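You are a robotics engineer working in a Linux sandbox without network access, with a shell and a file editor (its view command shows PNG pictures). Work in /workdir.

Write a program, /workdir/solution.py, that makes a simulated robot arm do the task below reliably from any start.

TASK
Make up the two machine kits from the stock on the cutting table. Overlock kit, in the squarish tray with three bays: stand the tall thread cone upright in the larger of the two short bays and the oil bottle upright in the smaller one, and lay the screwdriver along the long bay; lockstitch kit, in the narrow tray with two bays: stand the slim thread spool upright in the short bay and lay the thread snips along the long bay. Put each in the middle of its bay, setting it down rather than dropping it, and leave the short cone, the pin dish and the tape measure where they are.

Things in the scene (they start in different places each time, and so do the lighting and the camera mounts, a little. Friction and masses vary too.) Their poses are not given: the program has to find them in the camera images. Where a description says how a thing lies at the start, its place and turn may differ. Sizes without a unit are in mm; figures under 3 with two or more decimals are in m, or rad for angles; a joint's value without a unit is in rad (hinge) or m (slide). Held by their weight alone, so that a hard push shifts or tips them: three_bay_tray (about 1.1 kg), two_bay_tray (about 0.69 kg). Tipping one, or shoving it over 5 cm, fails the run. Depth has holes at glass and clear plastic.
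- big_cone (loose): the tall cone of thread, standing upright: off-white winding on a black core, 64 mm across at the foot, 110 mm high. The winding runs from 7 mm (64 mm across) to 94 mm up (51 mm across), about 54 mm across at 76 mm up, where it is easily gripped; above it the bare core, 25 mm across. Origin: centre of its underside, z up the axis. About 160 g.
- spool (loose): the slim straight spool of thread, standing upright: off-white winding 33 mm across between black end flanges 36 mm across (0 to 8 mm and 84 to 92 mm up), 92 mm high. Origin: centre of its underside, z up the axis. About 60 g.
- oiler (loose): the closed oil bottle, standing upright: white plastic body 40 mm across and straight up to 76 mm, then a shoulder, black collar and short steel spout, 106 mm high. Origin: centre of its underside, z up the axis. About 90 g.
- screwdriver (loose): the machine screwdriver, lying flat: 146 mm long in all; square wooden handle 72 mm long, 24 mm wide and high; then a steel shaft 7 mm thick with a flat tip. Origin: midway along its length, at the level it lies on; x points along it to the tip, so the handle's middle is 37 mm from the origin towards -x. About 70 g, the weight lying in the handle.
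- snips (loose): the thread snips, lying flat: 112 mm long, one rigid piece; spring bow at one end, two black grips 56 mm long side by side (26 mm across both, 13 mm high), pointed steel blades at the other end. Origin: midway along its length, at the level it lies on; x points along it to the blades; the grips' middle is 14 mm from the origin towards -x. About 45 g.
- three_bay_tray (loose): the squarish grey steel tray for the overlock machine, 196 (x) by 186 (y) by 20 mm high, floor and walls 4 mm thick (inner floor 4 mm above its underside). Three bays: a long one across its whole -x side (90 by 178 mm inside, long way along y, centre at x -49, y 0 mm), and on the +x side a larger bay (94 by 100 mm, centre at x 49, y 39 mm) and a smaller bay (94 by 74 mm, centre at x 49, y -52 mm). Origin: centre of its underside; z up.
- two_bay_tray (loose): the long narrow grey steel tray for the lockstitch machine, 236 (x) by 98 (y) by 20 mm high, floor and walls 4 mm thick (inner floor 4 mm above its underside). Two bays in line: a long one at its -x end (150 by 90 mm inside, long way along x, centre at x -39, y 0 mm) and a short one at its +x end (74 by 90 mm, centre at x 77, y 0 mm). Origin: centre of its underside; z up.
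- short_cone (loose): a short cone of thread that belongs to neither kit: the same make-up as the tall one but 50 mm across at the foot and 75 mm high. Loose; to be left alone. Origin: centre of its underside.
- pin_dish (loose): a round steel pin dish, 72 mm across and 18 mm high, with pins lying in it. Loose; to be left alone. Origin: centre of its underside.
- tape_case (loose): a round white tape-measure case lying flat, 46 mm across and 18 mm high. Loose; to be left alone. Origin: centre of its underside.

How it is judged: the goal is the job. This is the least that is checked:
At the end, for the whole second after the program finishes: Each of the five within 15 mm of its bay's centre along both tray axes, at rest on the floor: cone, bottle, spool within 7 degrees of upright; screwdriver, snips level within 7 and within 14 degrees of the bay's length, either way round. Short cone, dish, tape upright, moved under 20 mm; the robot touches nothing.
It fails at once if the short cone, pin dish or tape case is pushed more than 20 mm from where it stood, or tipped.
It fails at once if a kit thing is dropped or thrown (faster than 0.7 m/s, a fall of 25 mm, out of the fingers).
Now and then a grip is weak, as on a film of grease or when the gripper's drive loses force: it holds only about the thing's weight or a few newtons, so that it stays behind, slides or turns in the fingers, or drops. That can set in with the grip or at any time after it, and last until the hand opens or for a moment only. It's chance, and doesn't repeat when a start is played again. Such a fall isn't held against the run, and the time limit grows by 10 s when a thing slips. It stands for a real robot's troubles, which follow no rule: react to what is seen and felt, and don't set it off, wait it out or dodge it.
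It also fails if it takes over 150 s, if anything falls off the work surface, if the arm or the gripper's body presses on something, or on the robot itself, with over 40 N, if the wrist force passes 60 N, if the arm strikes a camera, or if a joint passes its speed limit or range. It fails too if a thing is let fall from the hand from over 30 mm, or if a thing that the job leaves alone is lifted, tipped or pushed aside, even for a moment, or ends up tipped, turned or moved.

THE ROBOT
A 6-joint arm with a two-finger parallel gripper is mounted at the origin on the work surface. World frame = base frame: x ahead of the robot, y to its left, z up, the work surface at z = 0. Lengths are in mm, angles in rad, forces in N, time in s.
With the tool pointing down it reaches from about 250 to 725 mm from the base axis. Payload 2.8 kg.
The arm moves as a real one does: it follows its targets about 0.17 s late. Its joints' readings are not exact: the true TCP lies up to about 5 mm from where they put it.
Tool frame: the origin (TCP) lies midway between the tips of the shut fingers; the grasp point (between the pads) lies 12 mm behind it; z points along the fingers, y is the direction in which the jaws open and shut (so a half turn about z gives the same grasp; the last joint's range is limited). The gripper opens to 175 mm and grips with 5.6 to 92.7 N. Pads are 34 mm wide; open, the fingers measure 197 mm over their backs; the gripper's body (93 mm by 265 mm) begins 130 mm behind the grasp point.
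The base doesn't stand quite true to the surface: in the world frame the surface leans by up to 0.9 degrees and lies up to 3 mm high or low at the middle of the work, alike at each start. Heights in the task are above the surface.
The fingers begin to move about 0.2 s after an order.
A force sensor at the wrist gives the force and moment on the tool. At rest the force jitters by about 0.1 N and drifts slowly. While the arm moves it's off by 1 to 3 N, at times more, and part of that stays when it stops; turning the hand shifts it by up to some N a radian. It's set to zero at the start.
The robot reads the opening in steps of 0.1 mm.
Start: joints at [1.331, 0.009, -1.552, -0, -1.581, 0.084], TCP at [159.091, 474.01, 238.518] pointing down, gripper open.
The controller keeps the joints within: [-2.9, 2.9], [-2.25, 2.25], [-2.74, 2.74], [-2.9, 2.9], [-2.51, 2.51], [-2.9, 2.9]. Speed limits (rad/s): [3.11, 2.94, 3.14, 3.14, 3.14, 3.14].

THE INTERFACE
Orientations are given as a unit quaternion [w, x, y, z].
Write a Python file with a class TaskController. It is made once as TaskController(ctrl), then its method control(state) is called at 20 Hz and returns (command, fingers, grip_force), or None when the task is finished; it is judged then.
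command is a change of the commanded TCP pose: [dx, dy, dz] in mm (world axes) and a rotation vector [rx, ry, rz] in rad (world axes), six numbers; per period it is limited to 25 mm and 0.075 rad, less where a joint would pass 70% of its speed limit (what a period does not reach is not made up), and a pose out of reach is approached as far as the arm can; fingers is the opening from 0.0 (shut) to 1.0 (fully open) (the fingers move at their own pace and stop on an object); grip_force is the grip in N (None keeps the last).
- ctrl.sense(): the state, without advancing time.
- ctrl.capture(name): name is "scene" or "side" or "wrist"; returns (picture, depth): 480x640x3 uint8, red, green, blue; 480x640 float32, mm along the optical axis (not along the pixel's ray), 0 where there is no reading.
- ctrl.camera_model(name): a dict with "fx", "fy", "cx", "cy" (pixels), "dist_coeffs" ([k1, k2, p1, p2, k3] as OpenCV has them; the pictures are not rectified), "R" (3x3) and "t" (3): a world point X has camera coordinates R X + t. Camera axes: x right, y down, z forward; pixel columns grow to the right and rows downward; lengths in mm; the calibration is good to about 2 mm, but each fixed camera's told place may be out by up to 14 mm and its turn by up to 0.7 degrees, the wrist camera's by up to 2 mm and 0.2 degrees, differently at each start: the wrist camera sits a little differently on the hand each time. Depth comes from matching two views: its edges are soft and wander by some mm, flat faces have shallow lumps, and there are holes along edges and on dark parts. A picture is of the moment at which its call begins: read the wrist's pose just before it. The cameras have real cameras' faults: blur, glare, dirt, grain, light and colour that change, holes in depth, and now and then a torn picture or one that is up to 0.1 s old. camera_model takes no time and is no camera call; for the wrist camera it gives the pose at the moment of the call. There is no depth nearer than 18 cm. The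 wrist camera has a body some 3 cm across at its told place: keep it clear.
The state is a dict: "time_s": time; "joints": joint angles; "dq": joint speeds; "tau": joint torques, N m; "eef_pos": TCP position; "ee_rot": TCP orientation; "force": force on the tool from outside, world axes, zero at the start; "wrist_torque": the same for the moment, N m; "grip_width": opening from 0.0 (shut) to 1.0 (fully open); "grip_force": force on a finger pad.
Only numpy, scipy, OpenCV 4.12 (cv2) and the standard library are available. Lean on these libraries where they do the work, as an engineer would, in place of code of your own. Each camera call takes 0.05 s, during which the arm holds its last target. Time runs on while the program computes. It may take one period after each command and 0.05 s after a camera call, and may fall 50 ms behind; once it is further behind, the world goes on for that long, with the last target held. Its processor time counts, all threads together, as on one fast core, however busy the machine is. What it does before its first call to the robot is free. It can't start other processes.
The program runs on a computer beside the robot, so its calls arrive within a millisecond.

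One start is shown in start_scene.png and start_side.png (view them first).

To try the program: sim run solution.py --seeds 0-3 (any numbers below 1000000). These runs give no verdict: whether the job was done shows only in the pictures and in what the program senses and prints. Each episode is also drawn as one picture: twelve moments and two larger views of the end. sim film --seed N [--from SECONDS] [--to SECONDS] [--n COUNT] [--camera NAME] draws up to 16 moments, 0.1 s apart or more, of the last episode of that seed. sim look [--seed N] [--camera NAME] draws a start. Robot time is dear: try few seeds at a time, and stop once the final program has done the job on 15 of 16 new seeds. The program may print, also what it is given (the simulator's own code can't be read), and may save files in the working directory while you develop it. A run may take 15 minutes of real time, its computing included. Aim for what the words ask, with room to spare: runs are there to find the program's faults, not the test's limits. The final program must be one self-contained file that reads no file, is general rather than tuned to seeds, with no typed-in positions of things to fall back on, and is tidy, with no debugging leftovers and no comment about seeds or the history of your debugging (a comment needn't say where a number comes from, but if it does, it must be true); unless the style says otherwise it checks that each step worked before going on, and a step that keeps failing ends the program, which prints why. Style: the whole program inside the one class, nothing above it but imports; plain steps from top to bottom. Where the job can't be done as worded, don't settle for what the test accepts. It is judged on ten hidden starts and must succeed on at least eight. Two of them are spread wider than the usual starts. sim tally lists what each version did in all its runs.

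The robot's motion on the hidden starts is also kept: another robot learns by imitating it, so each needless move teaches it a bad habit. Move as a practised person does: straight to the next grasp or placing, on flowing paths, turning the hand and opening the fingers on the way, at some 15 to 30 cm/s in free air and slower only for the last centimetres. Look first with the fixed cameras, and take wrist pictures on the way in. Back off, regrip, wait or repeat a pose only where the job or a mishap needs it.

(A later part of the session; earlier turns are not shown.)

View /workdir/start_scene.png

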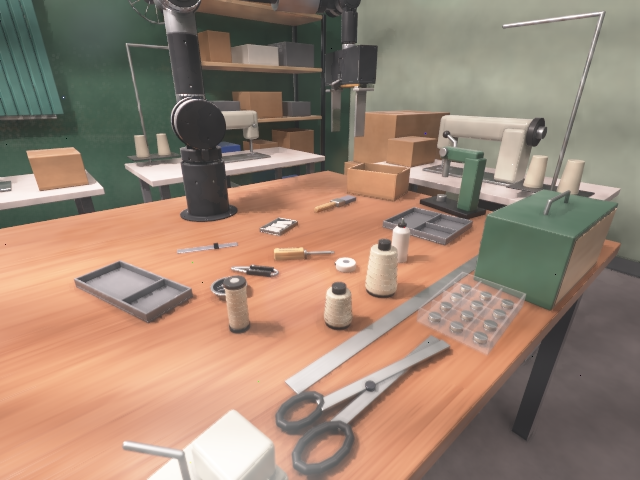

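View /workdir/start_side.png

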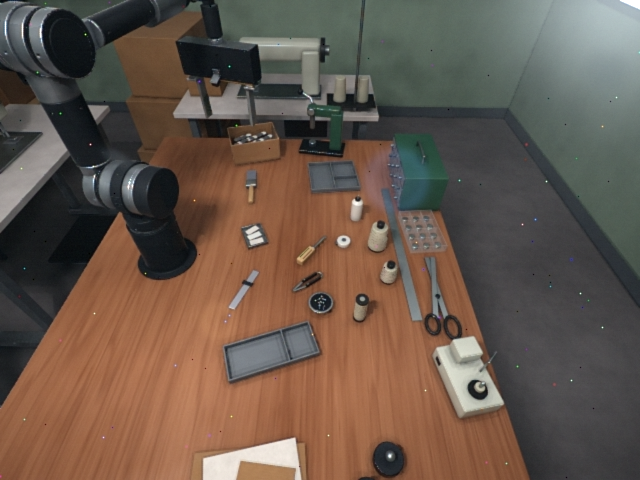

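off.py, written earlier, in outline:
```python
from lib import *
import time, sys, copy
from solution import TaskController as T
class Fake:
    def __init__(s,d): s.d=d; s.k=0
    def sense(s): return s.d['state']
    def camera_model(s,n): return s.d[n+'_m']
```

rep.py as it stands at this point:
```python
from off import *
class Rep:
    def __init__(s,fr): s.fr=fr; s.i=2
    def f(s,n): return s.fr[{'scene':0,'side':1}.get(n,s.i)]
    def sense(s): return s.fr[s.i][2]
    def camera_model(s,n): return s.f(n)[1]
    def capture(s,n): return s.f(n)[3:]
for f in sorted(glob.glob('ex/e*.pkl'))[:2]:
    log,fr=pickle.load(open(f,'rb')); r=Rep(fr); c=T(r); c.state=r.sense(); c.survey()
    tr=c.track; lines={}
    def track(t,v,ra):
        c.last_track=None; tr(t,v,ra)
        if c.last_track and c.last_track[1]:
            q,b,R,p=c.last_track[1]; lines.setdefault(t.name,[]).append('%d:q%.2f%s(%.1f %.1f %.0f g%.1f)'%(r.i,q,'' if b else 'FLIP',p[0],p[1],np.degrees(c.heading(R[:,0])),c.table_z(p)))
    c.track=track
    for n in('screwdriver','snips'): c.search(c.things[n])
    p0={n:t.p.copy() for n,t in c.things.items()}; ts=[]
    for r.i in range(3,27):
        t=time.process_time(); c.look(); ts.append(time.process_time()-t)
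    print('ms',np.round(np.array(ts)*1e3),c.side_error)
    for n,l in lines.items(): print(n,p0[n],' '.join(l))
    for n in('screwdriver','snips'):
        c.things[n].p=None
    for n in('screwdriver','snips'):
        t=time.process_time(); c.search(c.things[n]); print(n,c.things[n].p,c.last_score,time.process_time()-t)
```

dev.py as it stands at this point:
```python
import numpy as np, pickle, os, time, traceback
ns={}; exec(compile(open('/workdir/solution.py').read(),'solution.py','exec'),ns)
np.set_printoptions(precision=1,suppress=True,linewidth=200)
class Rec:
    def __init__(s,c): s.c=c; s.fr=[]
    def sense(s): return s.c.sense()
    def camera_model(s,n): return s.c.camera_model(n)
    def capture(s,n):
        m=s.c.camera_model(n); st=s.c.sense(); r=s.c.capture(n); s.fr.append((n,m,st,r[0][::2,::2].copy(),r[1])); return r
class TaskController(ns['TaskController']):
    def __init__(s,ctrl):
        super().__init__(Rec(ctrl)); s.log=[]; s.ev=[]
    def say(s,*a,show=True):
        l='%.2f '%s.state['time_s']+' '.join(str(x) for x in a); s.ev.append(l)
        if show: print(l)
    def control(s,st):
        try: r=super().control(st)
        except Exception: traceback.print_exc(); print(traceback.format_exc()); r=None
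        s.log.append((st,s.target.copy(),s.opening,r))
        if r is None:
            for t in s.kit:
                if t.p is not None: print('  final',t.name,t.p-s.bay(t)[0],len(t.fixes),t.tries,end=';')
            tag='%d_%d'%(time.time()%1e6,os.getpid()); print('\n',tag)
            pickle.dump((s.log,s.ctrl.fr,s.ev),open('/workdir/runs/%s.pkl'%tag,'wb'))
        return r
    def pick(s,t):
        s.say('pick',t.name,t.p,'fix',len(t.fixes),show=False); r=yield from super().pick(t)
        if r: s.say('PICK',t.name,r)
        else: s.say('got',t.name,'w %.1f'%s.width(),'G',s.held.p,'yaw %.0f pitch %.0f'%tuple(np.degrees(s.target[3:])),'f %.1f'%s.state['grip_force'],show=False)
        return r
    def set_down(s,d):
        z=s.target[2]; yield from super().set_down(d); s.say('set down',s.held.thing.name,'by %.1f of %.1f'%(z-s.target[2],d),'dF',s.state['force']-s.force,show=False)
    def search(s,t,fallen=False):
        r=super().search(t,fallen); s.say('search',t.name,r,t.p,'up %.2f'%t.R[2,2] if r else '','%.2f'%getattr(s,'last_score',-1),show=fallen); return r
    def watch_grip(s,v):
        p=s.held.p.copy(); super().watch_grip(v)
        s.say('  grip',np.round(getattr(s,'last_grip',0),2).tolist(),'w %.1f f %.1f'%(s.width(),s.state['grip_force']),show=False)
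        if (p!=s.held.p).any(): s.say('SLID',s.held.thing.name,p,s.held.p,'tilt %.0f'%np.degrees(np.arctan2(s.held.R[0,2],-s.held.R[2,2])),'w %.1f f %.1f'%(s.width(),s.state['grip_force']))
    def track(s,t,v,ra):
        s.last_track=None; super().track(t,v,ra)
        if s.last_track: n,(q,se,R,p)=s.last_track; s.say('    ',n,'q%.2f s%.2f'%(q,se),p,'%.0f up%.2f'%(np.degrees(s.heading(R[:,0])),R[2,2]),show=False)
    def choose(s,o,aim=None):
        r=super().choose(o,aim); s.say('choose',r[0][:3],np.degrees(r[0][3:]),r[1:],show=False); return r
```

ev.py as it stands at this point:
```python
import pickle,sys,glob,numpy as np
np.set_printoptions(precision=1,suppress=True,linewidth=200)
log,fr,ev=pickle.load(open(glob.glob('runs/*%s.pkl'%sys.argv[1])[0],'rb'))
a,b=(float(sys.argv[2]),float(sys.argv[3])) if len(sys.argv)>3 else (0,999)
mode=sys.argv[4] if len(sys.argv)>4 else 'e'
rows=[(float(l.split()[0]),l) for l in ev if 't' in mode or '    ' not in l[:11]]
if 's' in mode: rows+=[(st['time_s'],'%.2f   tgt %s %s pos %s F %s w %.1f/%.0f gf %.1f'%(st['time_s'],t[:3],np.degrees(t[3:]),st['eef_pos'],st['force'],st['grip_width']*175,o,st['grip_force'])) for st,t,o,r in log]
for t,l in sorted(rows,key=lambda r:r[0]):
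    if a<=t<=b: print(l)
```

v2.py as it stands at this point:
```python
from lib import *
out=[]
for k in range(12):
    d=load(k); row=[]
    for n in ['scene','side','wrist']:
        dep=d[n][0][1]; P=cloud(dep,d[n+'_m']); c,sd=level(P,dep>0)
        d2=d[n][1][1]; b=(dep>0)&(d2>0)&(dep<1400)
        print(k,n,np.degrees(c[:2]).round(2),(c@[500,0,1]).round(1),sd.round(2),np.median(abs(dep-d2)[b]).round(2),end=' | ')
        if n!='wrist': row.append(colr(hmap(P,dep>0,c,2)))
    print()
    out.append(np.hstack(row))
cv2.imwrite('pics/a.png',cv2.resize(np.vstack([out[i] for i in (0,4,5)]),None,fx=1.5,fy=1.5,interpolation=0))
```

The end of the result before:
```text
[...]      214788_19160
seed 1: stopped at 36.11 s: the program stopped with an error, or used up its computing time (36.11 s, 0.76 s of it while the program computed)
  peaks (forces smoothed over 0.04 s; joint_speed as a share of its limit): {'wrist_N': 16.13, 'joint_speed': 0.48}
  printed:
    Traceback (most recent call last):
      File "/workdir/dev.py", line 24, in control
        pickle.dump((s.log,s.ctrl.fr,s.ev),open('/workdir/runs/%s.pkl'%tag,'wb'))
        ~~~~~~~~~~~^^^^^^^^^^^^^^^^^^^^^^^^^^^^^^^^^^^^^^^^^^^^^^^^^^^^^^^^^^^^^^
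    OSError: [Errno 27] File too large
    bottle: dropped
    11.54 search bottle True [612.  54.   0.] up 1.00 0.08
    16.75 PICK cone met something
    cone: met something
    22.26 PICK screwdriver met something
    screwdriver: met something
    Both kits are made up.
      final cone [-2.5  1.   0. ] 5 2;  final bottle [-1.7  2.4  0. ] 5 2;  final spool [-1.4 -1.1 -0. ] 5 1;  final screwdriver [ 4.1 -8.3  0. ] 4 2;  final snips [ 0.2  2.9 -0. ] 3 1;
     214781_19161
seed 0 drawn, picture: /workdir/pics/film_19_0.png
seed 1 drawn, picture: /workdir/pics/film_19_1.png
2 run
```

```bash
cd /workdir; ls -la runs; rm runs/*; python3 - <<'E'
s=open('dev.py').read()
s=s.replace("r[0][::2,::2].copy(),r[1]))","None,((r[1][::2,::2] if n=='wrist' else r[1])*10).clip(0,65000).astype(np.uint16)))")
open('dev.py','w').write(s)
E
sim run dev.py --seeds 0-1
```

View /workdir/pics/film_19_1.png

```text
total 239712
drwxr-xr-x 2 agent agent     4096 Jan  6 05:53 .
drwxr-xr-x 6 agent agent     4096 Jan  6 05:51 ..
-rw-r--r-- 1 agent agent 55622753 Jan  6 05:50 214649_13568.pkl
-rw-r--r-- 1 agent agent 55611718 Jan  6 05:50 214649_13569.pkl
-rw-r--r-- 1 agent agent 67108864 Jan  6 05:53 214781_19161.pkl
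-rw-r--r-- 1 agent agent 67108864 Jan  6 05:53 214788_19160.pkl
seed 0: ran (56.4 s, 0.6 s of it while the program computed)
  peaks (forces smoothed over 0.04 s; joint_speed as a share of its limit): {'wrist_N': 15.5, 'joint_speed': 0.37}
  printed:
    7.72 PICK spool met something
    spool: met something
    40.70 SLID screwdriver [-33.5   0.    4.5] [-45.8   0.    4. ] tilt 1 w 23.9 f 18.0
    screwdriver: slipped on lifting
    43.65 PICK screwdriver met something
    screwdriver: met something
    45.75 SLID screwdriver [-33.3  -0.    4.4] [-49.   -0.    4.1] tilt 1 w 23.9 f 18.0
    53.05 SLID screwdriver [-32.6   0.    4.6] [-49.7   0.    4.7] tilt -1 w 23.9 f 18.0
    Stopped: the screwdriver is not in its bay after 5 tries
      final cone [-2.3  0.8  0. ] 5 1;  final bottle [-1.4 -0.   0. ] 5 1;  final spool [-2.5  0.9  0. ] 2 2;  final screwdriver [ -4.5 -16.7   0. ] 1 6;  final snips [-1.9 -0.8  0. ] 4 1;
     214871_31990
seed 1: ran (40.68 s, 0.63 s of it while the program computed)
  peaks (forces smoothed over 0.04 s; joint_speed as a share of its limit): {'wrist_N': 27.3, 'joint_speed': 0.48}
  printed:
    13.50 PICK cone met something
    cone: met something
    19.03 PICK screwdriver met something
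    screwdriver: met something
    25.73 PICK snips met something
    snips: met something
    32.88 PICK screwdriver met something
    screwdriver: met something
    37.48 SLID screwdriver [33.7 -0.   4.5] [40.4 -0.   4.5] tilt -0 w 23.9 f 17.9
    37.78 SLID screwdriver [40.4 -0.   4.5] [44.2 -0.   4.5] tilt -0 w 23.9 f 17.9
    39.38 PICK screwdriver met something
    screwdriver: met something
    Stopped: the screwdriver is not in its bay after 5 tries
      final cone [-1.4  1.3  0. ] 5 2;  final bottle [-2.1  0.4  0. ] 5 1;  final spool [ 1.7  0.1 -0. ] 5 1;  final screwdriver [-17.2  70.2   0. ] 1 6;  final snips [ 0.9  2.4 -0. ] 4 2;
     214851_31991
seed 0 drawn, picture: /workdir/pics/film_21_0.png
seed 1 drawn, picture: /workdir/pics/film_21_1.png
2 run
```

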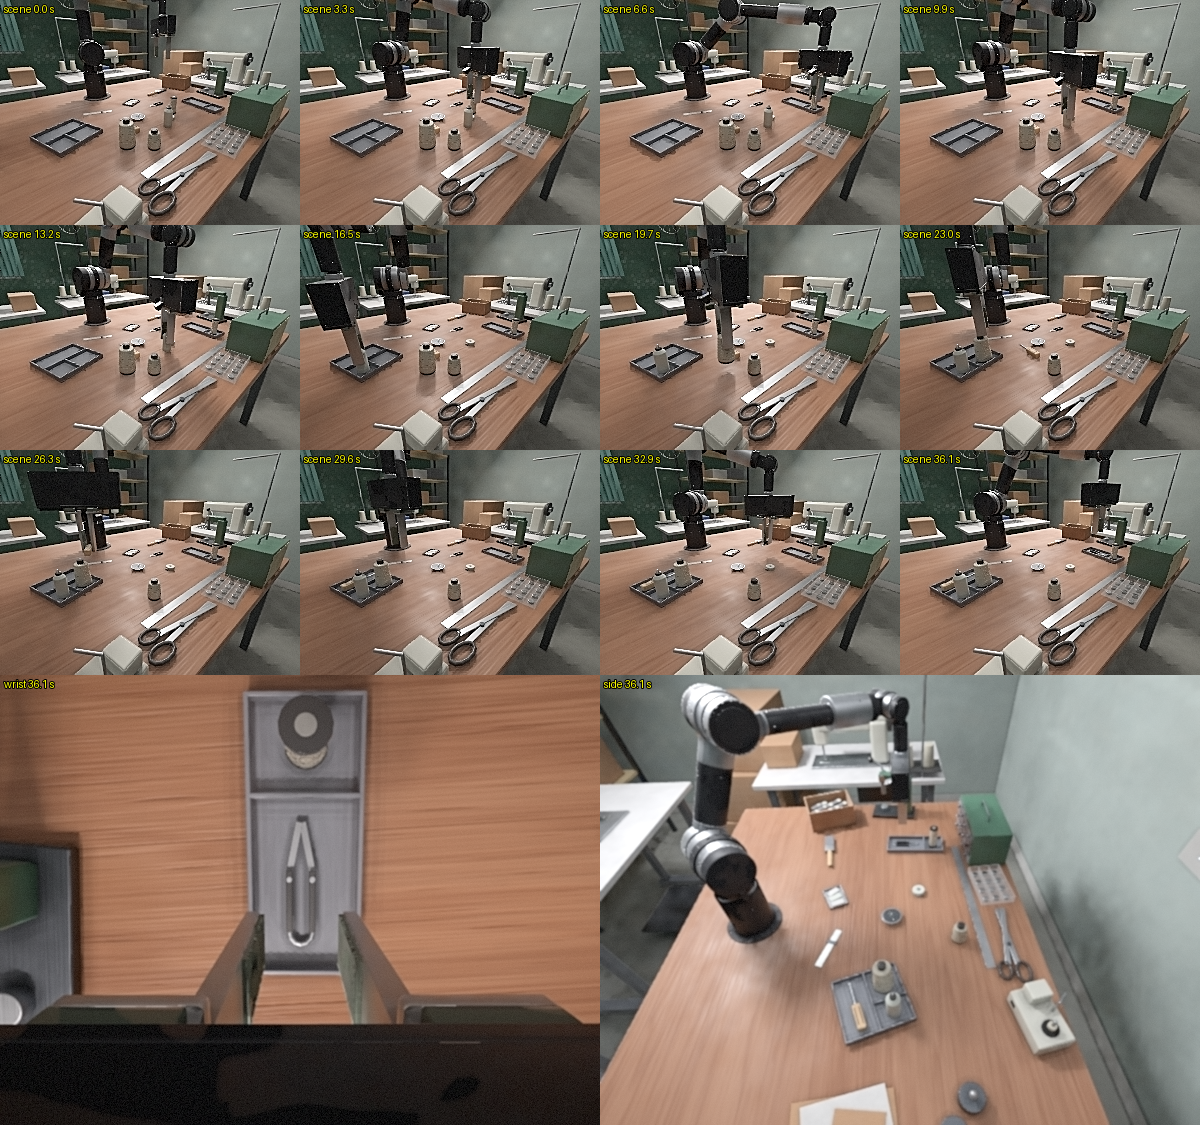

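```bash
cd /workdir; python3 ev.py 31991 | grep -v grip; python3 ev.py 31991 12 14 s;python3 ev.py 31991 17.8 19.2 s; python3 ev.py 31991 36.5 38.5 t
cat > fr.py <<'E'
import pickle,sys,glob,numpy as np,cv2
log,fr,ev=pickle.load(open(glob.glob('runs/*%s.pkl'%sys.argv[1])[0],'rb'))
a,b=float(sys.argv[2]),float(sys.argv[3]); ims=[]
for n,m,st,_,d in fr:
    if n=='wrist' and a<=st['time_s']<=b:
        d=d[:190]/10; im=cv2.applyColorMap(np.clip((np.percentile(d,97)-d)*1.8+10,0,255).astype(np.uint8),cv2.COLORMAP_TURBO); im[d==0]=0
        im=cv2.resize(im,None,fx=1.4,fy=1.4); cv2.putText(im,'%.2f z%.0f'%(st['time_s'],st['eef_pos'][2]),(5,15),0,.5,(255,255,255)); ims.append(im)
ims=ims[::max(1,-(-len(ims)//16))]; ims+=[ims[0]*0]*(-len(ims)%4)
cv2.imwrite('pics/a.png',np.vstack([np.hstack(ims[i:i+4]) for i in range(0,len(ims),4)]))
E
python3 fr.py 31990 39 42
```

View /workdir/pics/a.png

```text
0.25 pick spool [539.8 180.6   0. ] fix 0
0.25 choose [539.8 180.6  50. ] [71.4  0. ] (63, 0.0, 0.0)
3.85 got spool w 34.6 G [-0.4 -0.  51.1] yaw 71 pitch 0 f 18.0
3.85 choose [655.4 392.5  55.1] [71.4  0.1] (50.555847719218015, 0, 0)
6.45 set down spool by 3.8 of 6.5 dF [-0.4  0.4  7.8]
6.70 pick bottle [613.2  52.2   0. ] fix 0
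6.70 choose [613.2  52.2  46. ] [71.4  0. ] (68, 0.0, 0.0)
9.65 got bottle w 39.5 G [-0.7 -0.  47. ] yaw 71 pitch 0 f 18.0
9.65 choose [ 468.6 -346.7   51. ] [71.4  0.1] (55.453526923516634, 0, 0)
12.95 set down bottle by 2.9 of 6.5 dF [-1.9  0.9 13.9]
13.20 pick cone [ 619.3 -167.7    0. ] fix 2
13.20 choose [ 619.3 -167.7   60.3] [71.4  0. ] (84, 0.0, 0.0)
13.50 PICK cone met something
13.50 pick cone [ 619.3 -167.7    0. ] fix 2
13.50 choose [ 619.3 -167.7   60.3] [71.5  0. ] (84, 0.0, 0.0)
15.95 got cone w 54.4 G [-0.1 -0.  60.9] yaw 71 pitch 0 f 18.0
15.95 choose [ 446.2 -259.5   69.5] [71.5  0. ] (70.41865782554018, 0, 0)
18.40 set down cone by 3.9 of 6.5 dF [-2.6  1.7 14.5]
18.65 search screwdriver True [492. -90.   0.] up 1.00 0.25
18.65 search snips True [390. 196.   0.] up 1.00 0.23
18.65 pick screwdriver [492. -90.   0.] fix 0
18.65 choose [525.  -90.    4.4] [0. 0.] (52, 0.0, 0.0)
19.03 PICK screwdriver met something
19.03 pick screwdriver [492. -90.   0.] fix 0
19.03 choose [525.  -90.    4.4] [0. 0.] (52, 0.0, 0.0)
21.73 got screwdriver w 24.1 G [-33.2  -0.    4.6] yaw -0 pitch 0 f 17.9
21.73 choose [ 354.4 -294.5   13.2] [107.5   0.1] (40.08025608780153, 0, 0)
25.18 set down screwdriver by 2.0 of 6.5 dF [-0.3  3.5 22.1]
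25.43 pick snips [390. 196.   0.] fix 0
25.43 choose [390.  207.    2.5] [90.  0.] (46, 0.0, 0.4)
25.73 PICK snips met something
25.73 pick snips [390. 196.   0.] fix 0
25.73 choose [390.  207.    2.5] [90.  0.] (46, 0.0, 0.4)
29.23 got snips w 25.8 G [-11.4   0.    4.8] yaw 87 pitch 0 f 18.0
29.23 choose [551.3 397.6   1.5] [-4.2  0.1] (41.84886246713158, 0, 0)
32.33 set down snips by 1.8 of 6.5 dF [-2.8 -0.9 13.4]
32.58 pick screwdriver [ 358. -314.    4.] fix 3
32.58 choose [ 348.6 -282.4   12.2] [-73.5   0. ] (38, 0.0, 0.7)
32.88 PICK screwdriver met something
32.88 pick screwdriver [ 358. -314.    4.] fix 3
32.88 choose [ 348.6 -282.4   12.2] [-73.5   0. ] (38, 0.0, 0.7)
37.03 got screwdriver w 23.9 G [33.7 -0.   4.5] yaw -73 pitch 0 f 18.0
37.03 choose [ 357.5 -293.1   12.6] [-72.5   0.1] (39.94420944323768, 0, 0)
37.48 SLID screwdriver [33.7 -0.   4.5] [40.4 -0.   4.5] tilt -0 w 23.9 f 17.9
37.78 SLID screwdriver [40.4 -0.   4.5] [44.2 -0.   4.5] tilt -0 w 23.9 f 17.9
38.73 set down screwdriver by 2.4 of 6.5 dF [-1.2  4.2 24.2]
39.08 pick screwdriver [ 351.8 -255.8    4. ] fix 1
39.08 choose [ 360.7 -287.6   11.8] [-74.3   0. ] (44, 0.0, 0.4)
39.38 PICK screwdriver met something
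12.00   tgt [ 471.9 -345.    88.3] [71.4  0.1] pos [ 473.2 -324.9  109.3] F [-0.3 -1.8 -1. ] w 39.5/0 gf 18.0
12.05   tgt [ 472.3 -345.6   81.6] [71.4  0.1] pos [ 471.7 -331.1  106.8] F [-0.3 -0.4  0.6] w 39.5/0 gf 18.0
12.10   tgt [ 472.6 -345.9   75.5] [71.4  0.1] pos [ 471.4 -336.4  102.8] F [ 0.4 -0.4 -0.3] w 39.5/0 gf 18.0
12.15   tgt [ 472.8 -346.    70.3] [71.4  0.1] pos [ 471.6 -340.4   97.3] F [-0.5 -0.5 -1.5] w 39.5/0 gf 18.0
12.20   tgt [ 473.2 -345.9   62.4] [71.4  0.1] pos [ 472.4 -343.4   91.6] F [ 0.1 -0.5  0.1] w 39.5/0 gf 18.0
12.25   grip [0.63, 0.37, 14.03, 1.38] w 39.5 f 18.0
12.30   tgt [ 473.5 -345.8   59.8] [71.4  0.1] pos [ 472.9 -345.5   79.5] F [ 0.6 -0.3 -1.1] w 39.5/0 gf 18.0
12.35   tgt [ 473.6 -345.8   58.5] [71.4  0.1] pos [ 472.8 -345.6   74.5] F [ 0.1 -0.4 -1.3] w 39.5/0 gf 18.0
12.40   tgt [ 473.7 -345.8   58. ] [71.4  0.1] pos [ 473.2 -345.6   69.9] F [ 0.4 -0.2 -0.7] w 39.5/0 gf 18.0
12.45   tgt [ 473.7 -345.8   57.3] [71.4  0.1] pos [ 473.3 -345.5   65.8] F [ 0.3  0.3 -1.3] w 39.5/0 gf 18.0
12.50   tgt [ 473.7 -345.8   56.6] [71.4  0.1] pos [ 473.3 -345.4   62.8] F [-0.2  0.3 -1. ] w 39.5/0 gf 18.0
12.55   tgt [ 473.7 -345.8   55.9] [71.4  0.1] pos [ 473.4 -345.4   60.7] F [ 0.3  0.2 -1. ] w 39.5/0 gf 18.0
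12.60   tgt [ 473.7 -345.8   55.2] [71.4  0.1] pos [ 473.6 -345.5   59.4] F [-0.   0.5 -0.8] w 39.5/0 gf 18.0
12.65   tgt [ 473.7 -345.8   54.5] [71.4  0.1] pos [ 473.9 -345.6   58.5] F [ 0.   0.4 -0.4] w 39.5/0 gf 18.0
12.70   tgt [ 473.7 -345.8   53.8] [71.4  0.1] pos [ 474.1 -345.7   57.8] F [-0.1  0.3 -0.3] w 39.5/0 gf 18.0
12.75   tgt [ 473.7 -345.8   53.1] [71.4  0.1] pos [ 474.1 -345.7   57. ] F [-0.3  0.  -0.4] w 39.5/0 gf 18.0
12.80   tgt [ 473.7 -345.8   52.4] [71.4  0.1] pos [ 474.2 -345.7   56.2] F [-0.1  0.2 -0.7] w 39.5/0 gf 18.0
12.85   tgt [ 473.7 -345.8   51.7] [71.4  0.1] pos [ 474.1 -345.7   55.4] F [ 0.3  0.3 -0.7] w 39.5/0 gf 18.0
12.90   tgt [ 473.7 -345.8   55.1] [71.4  0.1] pos [ 474.2 -345.8   55.1] F [-0.7  0.3 15.9] w 39.5/0 gf 18.0
12.95 set down bottle by 2.9 of 6.5 dF [-1.9  0.9 13.9]
12.95   tgt [ 473.7 -345.8   55.1] [71.4  0.1] pos [ 474.2 -345.8   55.1] F [-2.   1.1 16.5] w 39.5/58 gf 18.0
13.00   tgt [ 473.7 -345.8   55.1] [71.4  0.1] pos [ 474.2 -345.8   55.1] F [-1.7  1.1 16.4] w 39.5/58 gf 18.0
13.05   tgt [ 473.7 -345.8   55.1] [71.4  0.1] pos [ 474.2 -345.9   55.1] F [-1.7  1.2 16.4] w 39.5/58 gf 18.0
13.10   tgt [ 473.7 -345.8   55.1] [71.4  0.1] pos [ 474.3 -345.9   55.1] F [-1.7  1.2 16.4] w 39.5/58 gf 18.0
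13.15   tgt [ 473.7 -345.8   55.1] [71.4  0.1] pos [ 474.2 -345.9   55.1] F [-1.8  1.2 16.4] w 39.5/58 gf 18.0
13.20 pick cone [ 619.3 -167.7    0. ] fix 2
13.20 choose [ 619.3 -167.7   60.3] [71.4  0. ] (84, 0.0, 0.0)
13.20   tgt [ 474.2 -345.8   56.9] [71.5  0.1] pos [ 474.2 -345.8   54.9] F [ 1.  -0.5  1.3] w 44.9/58 gf 0.0
13.25   tgt [ 474.2 -345.8   56.9] [71.5  0.1] pos [ 474.2 -345.8   54.9] F [0.2 0.8 0.1] w 53.1/58 gf 0.0
13.30   tgt [ 474.2 -345.8   56.9] [71.5  0.1] pos [ 474.2 -345.7   54.8] F [-0.2  0.7 -0.3] w 56.3/58 gf 0.0
13.35   tgt [ 474.2 -345.8   56.9] [71.5  0.1] pos [ 474.2 -345.7   54.8] F [-0.   0.5 -0.2] w 57.4/58 gf 0.0
13.40   tgt [ 474.2 -345.8   56.9] [71.5  0.1] pos [ 474.  -345.6   54.9] F [ 0.2  0.1 -0.1] w 57.8/58 gf 0.0
13.45   tgt [ 474.2 -345.8   56.9] [71.5  0.1] pos [ 473.7 -345.5   55. ] F [-0.1  0.2  0.1] w 58.0/58 gf 0.0
13.50 PICK cone met something
13.50 pick cone [ 619.3 -167.7    0. ] fix 2
13.50 choose [ 619.3 -167.7   60.3] [71.5  0. ] (84, 0.0, 0.0)
13.50   tgt [ 474.2 -345.8   58.7] [71.5  0.1] pos [ 473.7 -345.3   55.3] F [0.  0.5 0.3] w 58.0/58 gf 0.0
13.55   tgt [ 474.2 -345.8   62. ] [71.5  0.1] pos [ 473.9 -345.4   55.7] F [0.4 0.4 0.2] w 58.0/58 gf 0.0
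13.60   tgt [ 474.3 -345.7   66.7] [71.5  0.1] pos [ 473.9 -345.4   56.1] F [ 0.3  0.1 -0.1] w 58.0/58 gf 0.0
13.65   tgt [ 474.3 -345.7   72.9] [71.5  0.1] pos [ 473.7 -345.3   56.7] F [ 0.5  0.1 -0.7] w 58.0/58 gf 0.0
13.70   tgt [ 474.5 -345.5   80.7] [71.5  0.1] pos [ 473.4 -345.1   58.1] F [ 0.1  0.1 -1.7] w 58.0/58 gf 0.0
13.75   tgt [ 474.9 -344.9   89.7] [71.5  0.1] pos [ 473.2 -344.9   61. ] F [ 0.5  0.1 -1.5] w 58.0/58 gf 0.0
13.80   tgt [ 478.  -341.1  104.9] [71.5  0.1] pos [ 473.2 -345.    65.7] F [ 0.4 -0.5 -1.7] w 58.0/58 gf 0.0
13.90   tgt [ 481.  -337.5  110.1] [71.5  0.1] pos [ 474.2 -345.6   79.1] F [0.6 0.  0.1] w 58.0/58 gf 0.0
13.95   tgt [ 485.4 -332.1  114. ] [71.5  0.1] pos [ 474.6 -345.7   86. ] F [-0.9 -0.5 -0.9] w 58.0/58 gf 0.0
14.00   tgt [ 491.1 -325.1  116.8] [71.5  0.1] pos [ 475.4 -344.7   93.7] F [-1.1 -1.1 -0.1] w 58.0/58 gf 0.0
17.80   tgt [ 446.2 -259.5   72. ] [71.5  0. ] pos [ 447.2 -259.2   84.4] F [ 0.1 -0.  -1.9] w 54.4/0 gf 17.9
17.85   tgt [ 446.2 -259.5   71.3] [71.5  0. ] pos [ 446.9 -259.2   80.1] F [ 0.6  0.2 -2.6] w 54.4/0 gf 17.9
17.90   tgt [ 446.2 -259.5   70.6] [71.5  0. ] pos [ 446.5 -259.2   76.8] F [ 0.2  0.3 -2.6] w 54.4/0 gf 17.9
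17.95   tgt [ 446.2 -259.5   69.9] [71.5  0. ] pos [ 446.3 -259.2   74.7] F [-0.2  0.3 -2.7] w 54.4/0 gf 17.9
18.00   tgt [ 446.2 -259.5   69.2] [71.5  0. ] pos [ 446.3 -259.3   73.4] F [-0.1  0.2 -2. ] w 54.4/0 gf 17.9
18.05   tgt [ 446.2 -259.5   68.5] [71.5  0. ] pos [ 446.4 -259.5   72.5] F [ 0.2  0.3 -1.9] w 54.4/0 gf 17.9
18.10   tgt [ 446.2 -259.5   67.8] [71.5  0. ] pos [ 446.5 -259.6   71.8] F [ 0.4  0.1 -1.7] w 54.4/0 gf 17.9
18.15   tgt [ 446.2 -259.5   67.1] [71.5  0. ] pos [ 446.5 -259.7   71. ] F [ 0.3  0.  -1.6] w 54.4/0 gf 17.9
18.20   tgt [ 446.2 -259.5   66.4] [71.5  0. ] pos [ 446.5 -259.7   70.2] F [ 0.4 -0.1 -1.4] w 54.4/0 gf 17.9
18.25   tgt [ 446.2 -259.5   65.7] [71.5  0. ] pos [ 446.4 -259.7   69.4] F [ 0.3 -0.  -1.4] w 54.4/0 gf 17.9
18.30   tgt [ 446.2 -259.5   65. ] [71.5  0. ] pos [ 446.4 -259.7   68.6] F [ 0.4  0.1 -1.7] w 54.4/0 gf 17.9
18.35   tgt [ 446.2 -259.5   68.1] [71.5  0. ] pos [ 446.3 -259.8   68.1] F [-2.3  0.3 13.6] w 54.4/0 gf 18.4
18.40 set down cone by 3.9 of 6.5 dF [-2.6  1.7 14.5]
18.40   tgt [ 446.2 -259.5   68.1] [71.5  0. ] pos [ 446.3 -259.8   68.1] F [-2.9  1.8 15.9] w 54.4/74 gf 18.5
18.45   tgt [ 446.2 -259.5   68.1] [71.5  0. ] pos [ 446.3 -259.8   68.1] F [-3.1  1.9 16. ] w 54.4/74 gf 18.5
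18.50   tgt [ 446.2 -259.5   68.1] [71.5  0. ] pos [ 446.3 -259.8   68.1] F [-3.   1.8 16. ] w 54.4/74 gf 18.5
18.55   tgt [ 446.2 -259.5   68.1] [71.5  0. ] pos [ 446.3 -259.8   68.1] F [-3.   1.9 15.9] w 54.4/74 gf 18.5
18.60   tgt [ 446.2 -259.5   68.1] [71.5  0. ] pos [ 446.3 -259.8   68.1] F [-3.1  1.9 15.9] w 54.4/74 gf 18.5
18.65 search screwdriver True [492. -90.   0.] up 1.00 0.25
18.65 search snips True [390. 196.   0.] up 1.00 0.23
18.65 pick screwdriver [492. -90.   0.] fix 0
18.65 choose [525.  -90.    4.4] [0. 0.] (52, 0.0, 0.0)
18.65   tgt [ 446.3 -259.8   70. ] [71.5  0. ] pos [ 446.3 -259.8   68. ] F [ 1.3 -0.6  1.4] w 59.9/74 gf 0.0
18.78   tgt [ 446.3 -259.8   70. ] [71.5  0. ] pos [ 446.2 -259.8   67.9] F [-0.1  0.2 -0.2] w 73.1/74 gf 0.0
18.83   tgt [ 446.3 -259.8   70. ] [71.5  0. ] pos [ 446.2 -259.8   67.9] F [0.  0.1 0.1] w 73.6/74 gf 0.0
18.88   tgt [ 446.3 -259.8   70. ] [71.5  0. ] pos [ 446.2 -259.8   67.9] F [ 0.2 -0.1  0.2] w 73.9/74 gf 0.0
18.93   tgt [ 446.3 -259.8   70. ] [71.5  0. ] pos [ 446.3 -259.7   67.9] F [ 0.6 -0.3  0.3] w 74.0/74 gf 0.0
18.98   tgt [ 446.3 -259.8   70. ] [71.5  0. ] pos [ 445.9 -259.4   67.9] F [ 0.1  0.1 -0. ] w 74.0/74 gf 0.0
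19.03 PICK screwdriver met something
19.03 pick screwdriver [492. -90.   0.] fix 0
19.03 choose [525.  -90.    4.4] [0. 0.] (52, 0.0, 0.0)
19.03   tgt [ 446.3 -259.8   71.8] [71.5  0. ] pos [ 445.7 -259.3   68.1] F [-0.  -0.1 -0. ] w 74.0/74 gf 0.0
19.08   tgt [ 446.3 -259.8   75. ] [71.5  0. ] pos [ 445.8 -259.4   68.4] F [ 0.2 -0.3 -0.1] w 74.0/74 gf 0.0
19.13   tgt [ 446.3 -259.8   79.7] [71.5  0. ] pos [ 445.7 -259.5   68.8] F [ 0.2 -0.3 -0.2] w 74.0/74 gf 0.0
19.18   tgt [ 446.3 -259.8   86. ] [71.5  0. ] pos [ 445.5 -259.4   69.6] F [-0.1 -0.1 -0.7] w 74.0/74 gf 0.0
37.03 got screwdriver w 23.9 G [33.7 -0.   4.5] yaw -73 pitch 0 f 18.0
37.03 choose [ 357.5 -293.1   12.6] [-72.5   0.1] (39.94420944323768, 0, 0)
37.33   grip [0.83, 0.25, 6.46, 0.68] w 23.9 f 17.9
37.33      square tray q0.92 s0.50 [ 415.8 -311.4    0. ] 18 up1.00
37.48   grip [0.96, 0.82, 6.69, 0.01] w 23.9 f 17.9
37.48 SLID screwdriver [33.7 -0.   4.5] [40.4 -0.   4.5] tilt -0 w 23.9 f 17.9
37.48      square tray q0.92 s0.53 [ 415.7 -311.3    0. ] 18 up1.00
37.78   grip [0.95, 0.82, 3.8, 0.0] w 23.9 f 17.9
37.78 SLID screwdriver [40.4 -0.   4.5] [44.2 -0.   4.5] tilt -0 w 23.9 f 17.9
37.78      cone q0.81 s0.94 [ 449.4 -258.1    4. ] -1 up1.00
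37.78      bottle q0.79 s0.98 [ 476.2 -345.5    4. ] -5 up1.00
37.78      square tray q0.94 s0.71 [ 415.8 -311.1    0. ] 17 up1.00
38.08   grip [0.96, 0.81, 0.12, 0.0] w 23.9 f 17.9
38.08      cone q0.80 s0.82 [ 449.5 -258.     4. ] -2 up1.00
38.08      bottle q0.82 s0.85 [ 476.2 -345.7    4. ] -0 up1.00
38.08      square tray q0.89 s0.56 [ 415.8 -311.3    0. ] 18 up1.00
```

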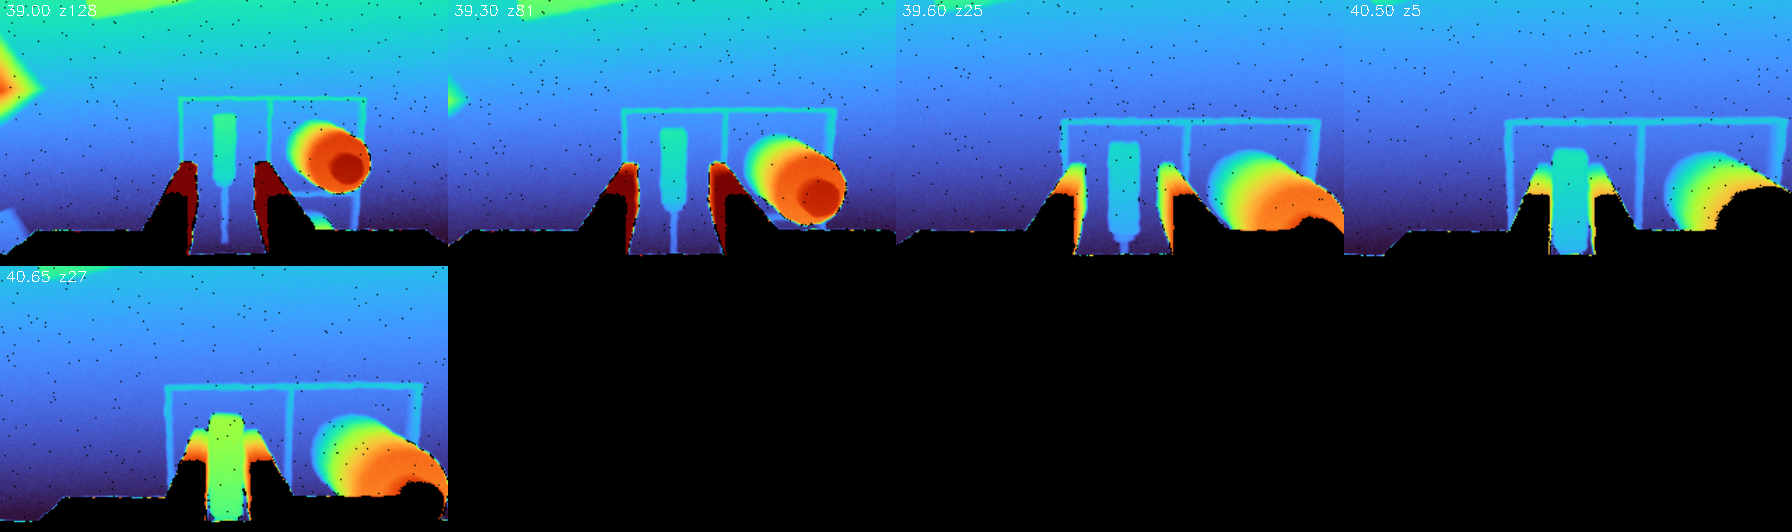

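```bash
cd /workdir; python3 ev.py 31991 19 27 t | grep -E "screw|grip|square"; cat > shp.py <<'E'
from off import *
from rep import Rep
E
cat > shp.py <<'E'
from off import *
exec(open('rep.py').read().split('for f in')[0])
out=[]
for fi,idx in ((0,18),(0,20),(1,20),(2,19),(2,21)):
    log,fr=pickle.load(open(sorted(glob.glob('ex/e*.pkl'))[fi],'rb')); r=Rep(fr); c=T(r); c.state=r.sense(); c.survey()
    for n in('screwdriver','snips'): c.search(c.things[n])
    for r.i in range(3,idx+1): c.look()
    n,m,st,im,dep=fr[idx]; P=cloud(dep,m); P[...,2]-=c.table_z(P.transpose(2,0,1)); row=[]
    for n in('screwdriver','snips'):
        t=c.things[n]; R,p,_=t.fixes[-1]; L=((P-p)@R)[dep>0]; L=L[(abs(L[:,0])<95)&(abs(L[:,1])<19)&(L[:,2]<30)]
        a=np.zeros((330,950,3),np.uint8); a[:,25::50]=70; a[:,475]=(0,0,255)
        col=cv2.applyColorMap(np.clip(L[:,2]*10,0,255).astype(np.uint8),cv2.COLORMAP_TURBO)[:,0]
        for q,k in zip(L,col):
            cv2.circle(a,(int(q[0]*5+475),int(q[1]*5+95)),1,k.tolist(),-1)
            if abs(q[1])<(4 if n[1]=='c' else 15): cv2.circle(a,(int(q[0]*5+475),int(325-q[2]*5)),1,(255,255,255),-1)
        row.append(a)
    out.append(np.hstack(row))
cv2.imwrite('pics/a.png',np.vstack(out))
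E
python3 shp.py
```

View /workdir/pics/a.png

```text
19.03 PICK screwdriver met something
19.03 pick screwdriver [492. -90.   0.] fix 0
19.38      square tray q0.95 s0.41 [ 409.8 -312.4    0. ] 17 up1.00
19.68      square tray q0.98 s0.47 [ 409.8 -312.1    0. ] 17 up1.00
19.98      screwdriver q0.95 s0.44 [502.8 -85.4   0. ] 179 up1.00
20.28      screwdriver q0.92 s1.00 [503.5 -84.5   0. ] 179 up1.00
20.58      screwdriver q0.94 s0.96 [503.2 -84.1   0. ] 179 up1.00
20.88      screwdriver q0.95 s0.95 [504.1 -84.1   0. ] 180 up1.00
21.18      screwdriver q0.93 s0.83 [504.7 -83.9   0. ] 179 up1.00
21.73 got screwdriver w 24.1 G [-33.2  -0.    4.6] yaw -0 pitch 0 f 17.9
22.08   grip [0.74, 0.88, 0.57, 0.02] w 24.1 f 17.9
22.23   grip [0.75, 0.87, 0.61, 0.01] w 24.1 f 17.9
22.53   grip [0.74, 0.88, 0.58, 0.01] w 24.1 f 17.9
22.83   grip [0.75, 0.87, 0.58, 0.02] w 24.1 f 17.9
23.13   grip [0.74, 0.89, 0.81, 0.01] w 24.1 f 17.9
23.43   grip [0.74, 0.87, 0.62, 0.01] w 24.1 f 17.9
23.73   grip [0.74, 0.87, 0.64, 0.02] w 24.1 f 17.9
23.73      square tray q0.99 s0.41 [ 410.2 -312.4    0. ] 18 up1.00
24.03   grip [0.74, 0.88, 0.66, 0.01] w 24.1 f 17.9
24.03      square tray q0.97 s0.50 [ 411.  -313.6    0. ] 17 up1.00
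24.33   grip [0.74, 0.88, 0.59, 0.01] w 24.1 f 17.9
24.33      square tray q0.98 s0.47 [ 411.3 -314.4    0. ] 17 up1.00
24.63   grip [0.75, 0.86, 0.56, 0.02] w 24.1 f 17.9
24.63      square tray q0.92 s0.40 [ 411.2 -314.5    0. ] 18 up1.00
25.18 set down screwdriver by 2.0 of 6.5 dF [-0.3  3.5 22.1]
26.08      screwdriver q0.76 s0.86 [ 358.7 -314.2    4. ] -73 up1.00
26.38      screwdriver q0.79 s0.92 [ 358. -314.    4.] -73 up1.00
26.68      screwdriver q0.71 s0.70 [ 356.6 -313.3    4. ] -71 up1.00
Traceback (most recent call last):
  File "/workdir/shp.py", line 12, in <module>
    col=cv2.applyColorMap(np.clip(L[:,2]*10,0,255).astype(np.uint8),cv2.COLORMAP_TURBO)[:,0]
        ~~~~~~~~~~~~~~~~~~~~~~~~~~~~~~~~~~~~~~~~~~~~~~~~~~~~~~~~~~~~~~~~~~~~~~~~~~~~~~~^^^^^
TypeError: 'NoneType' object is not subscriptable
```

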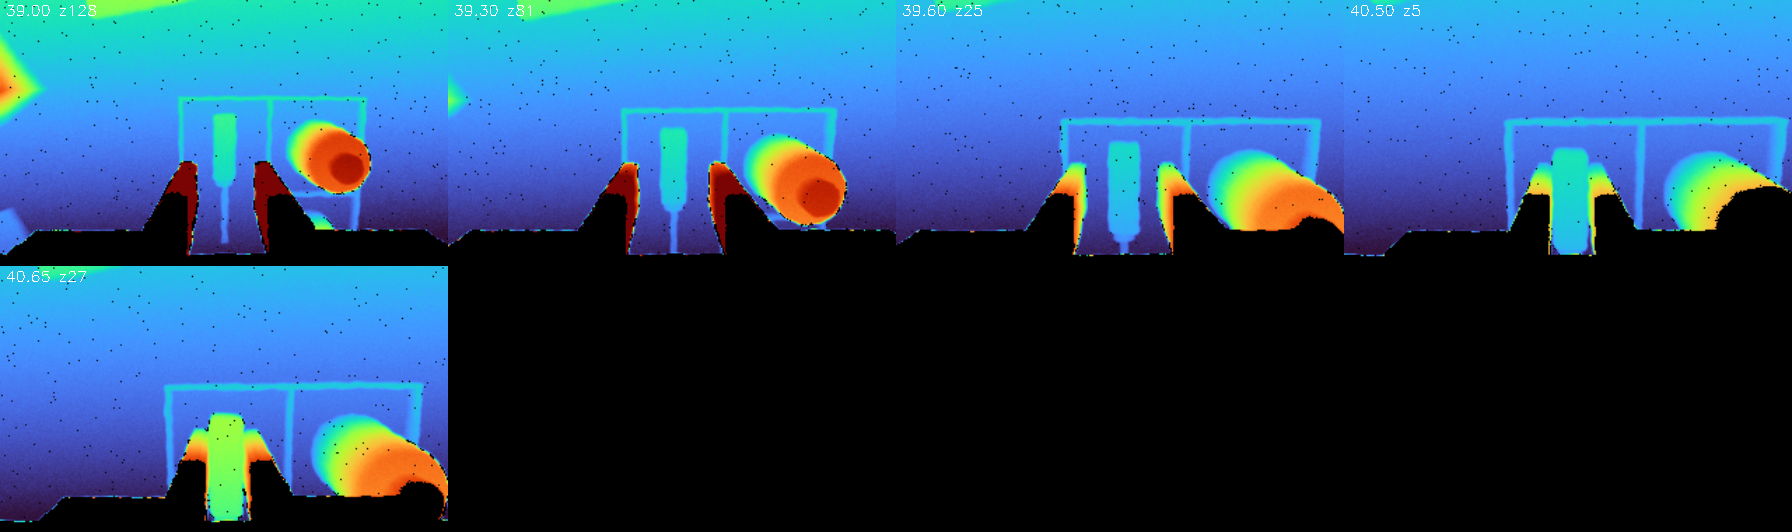

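```bash
cd /workdir; sed -i 's/^        col=cv2/        if not len(L): row.append(a); continue\n        col=cv2/' shp.py; python3 shp.py; cp pics/a.png pics/b.png; python3 fr.py 31991 24 27
```

View /workdir/pics/b.png

View /workdir/pics/a.png

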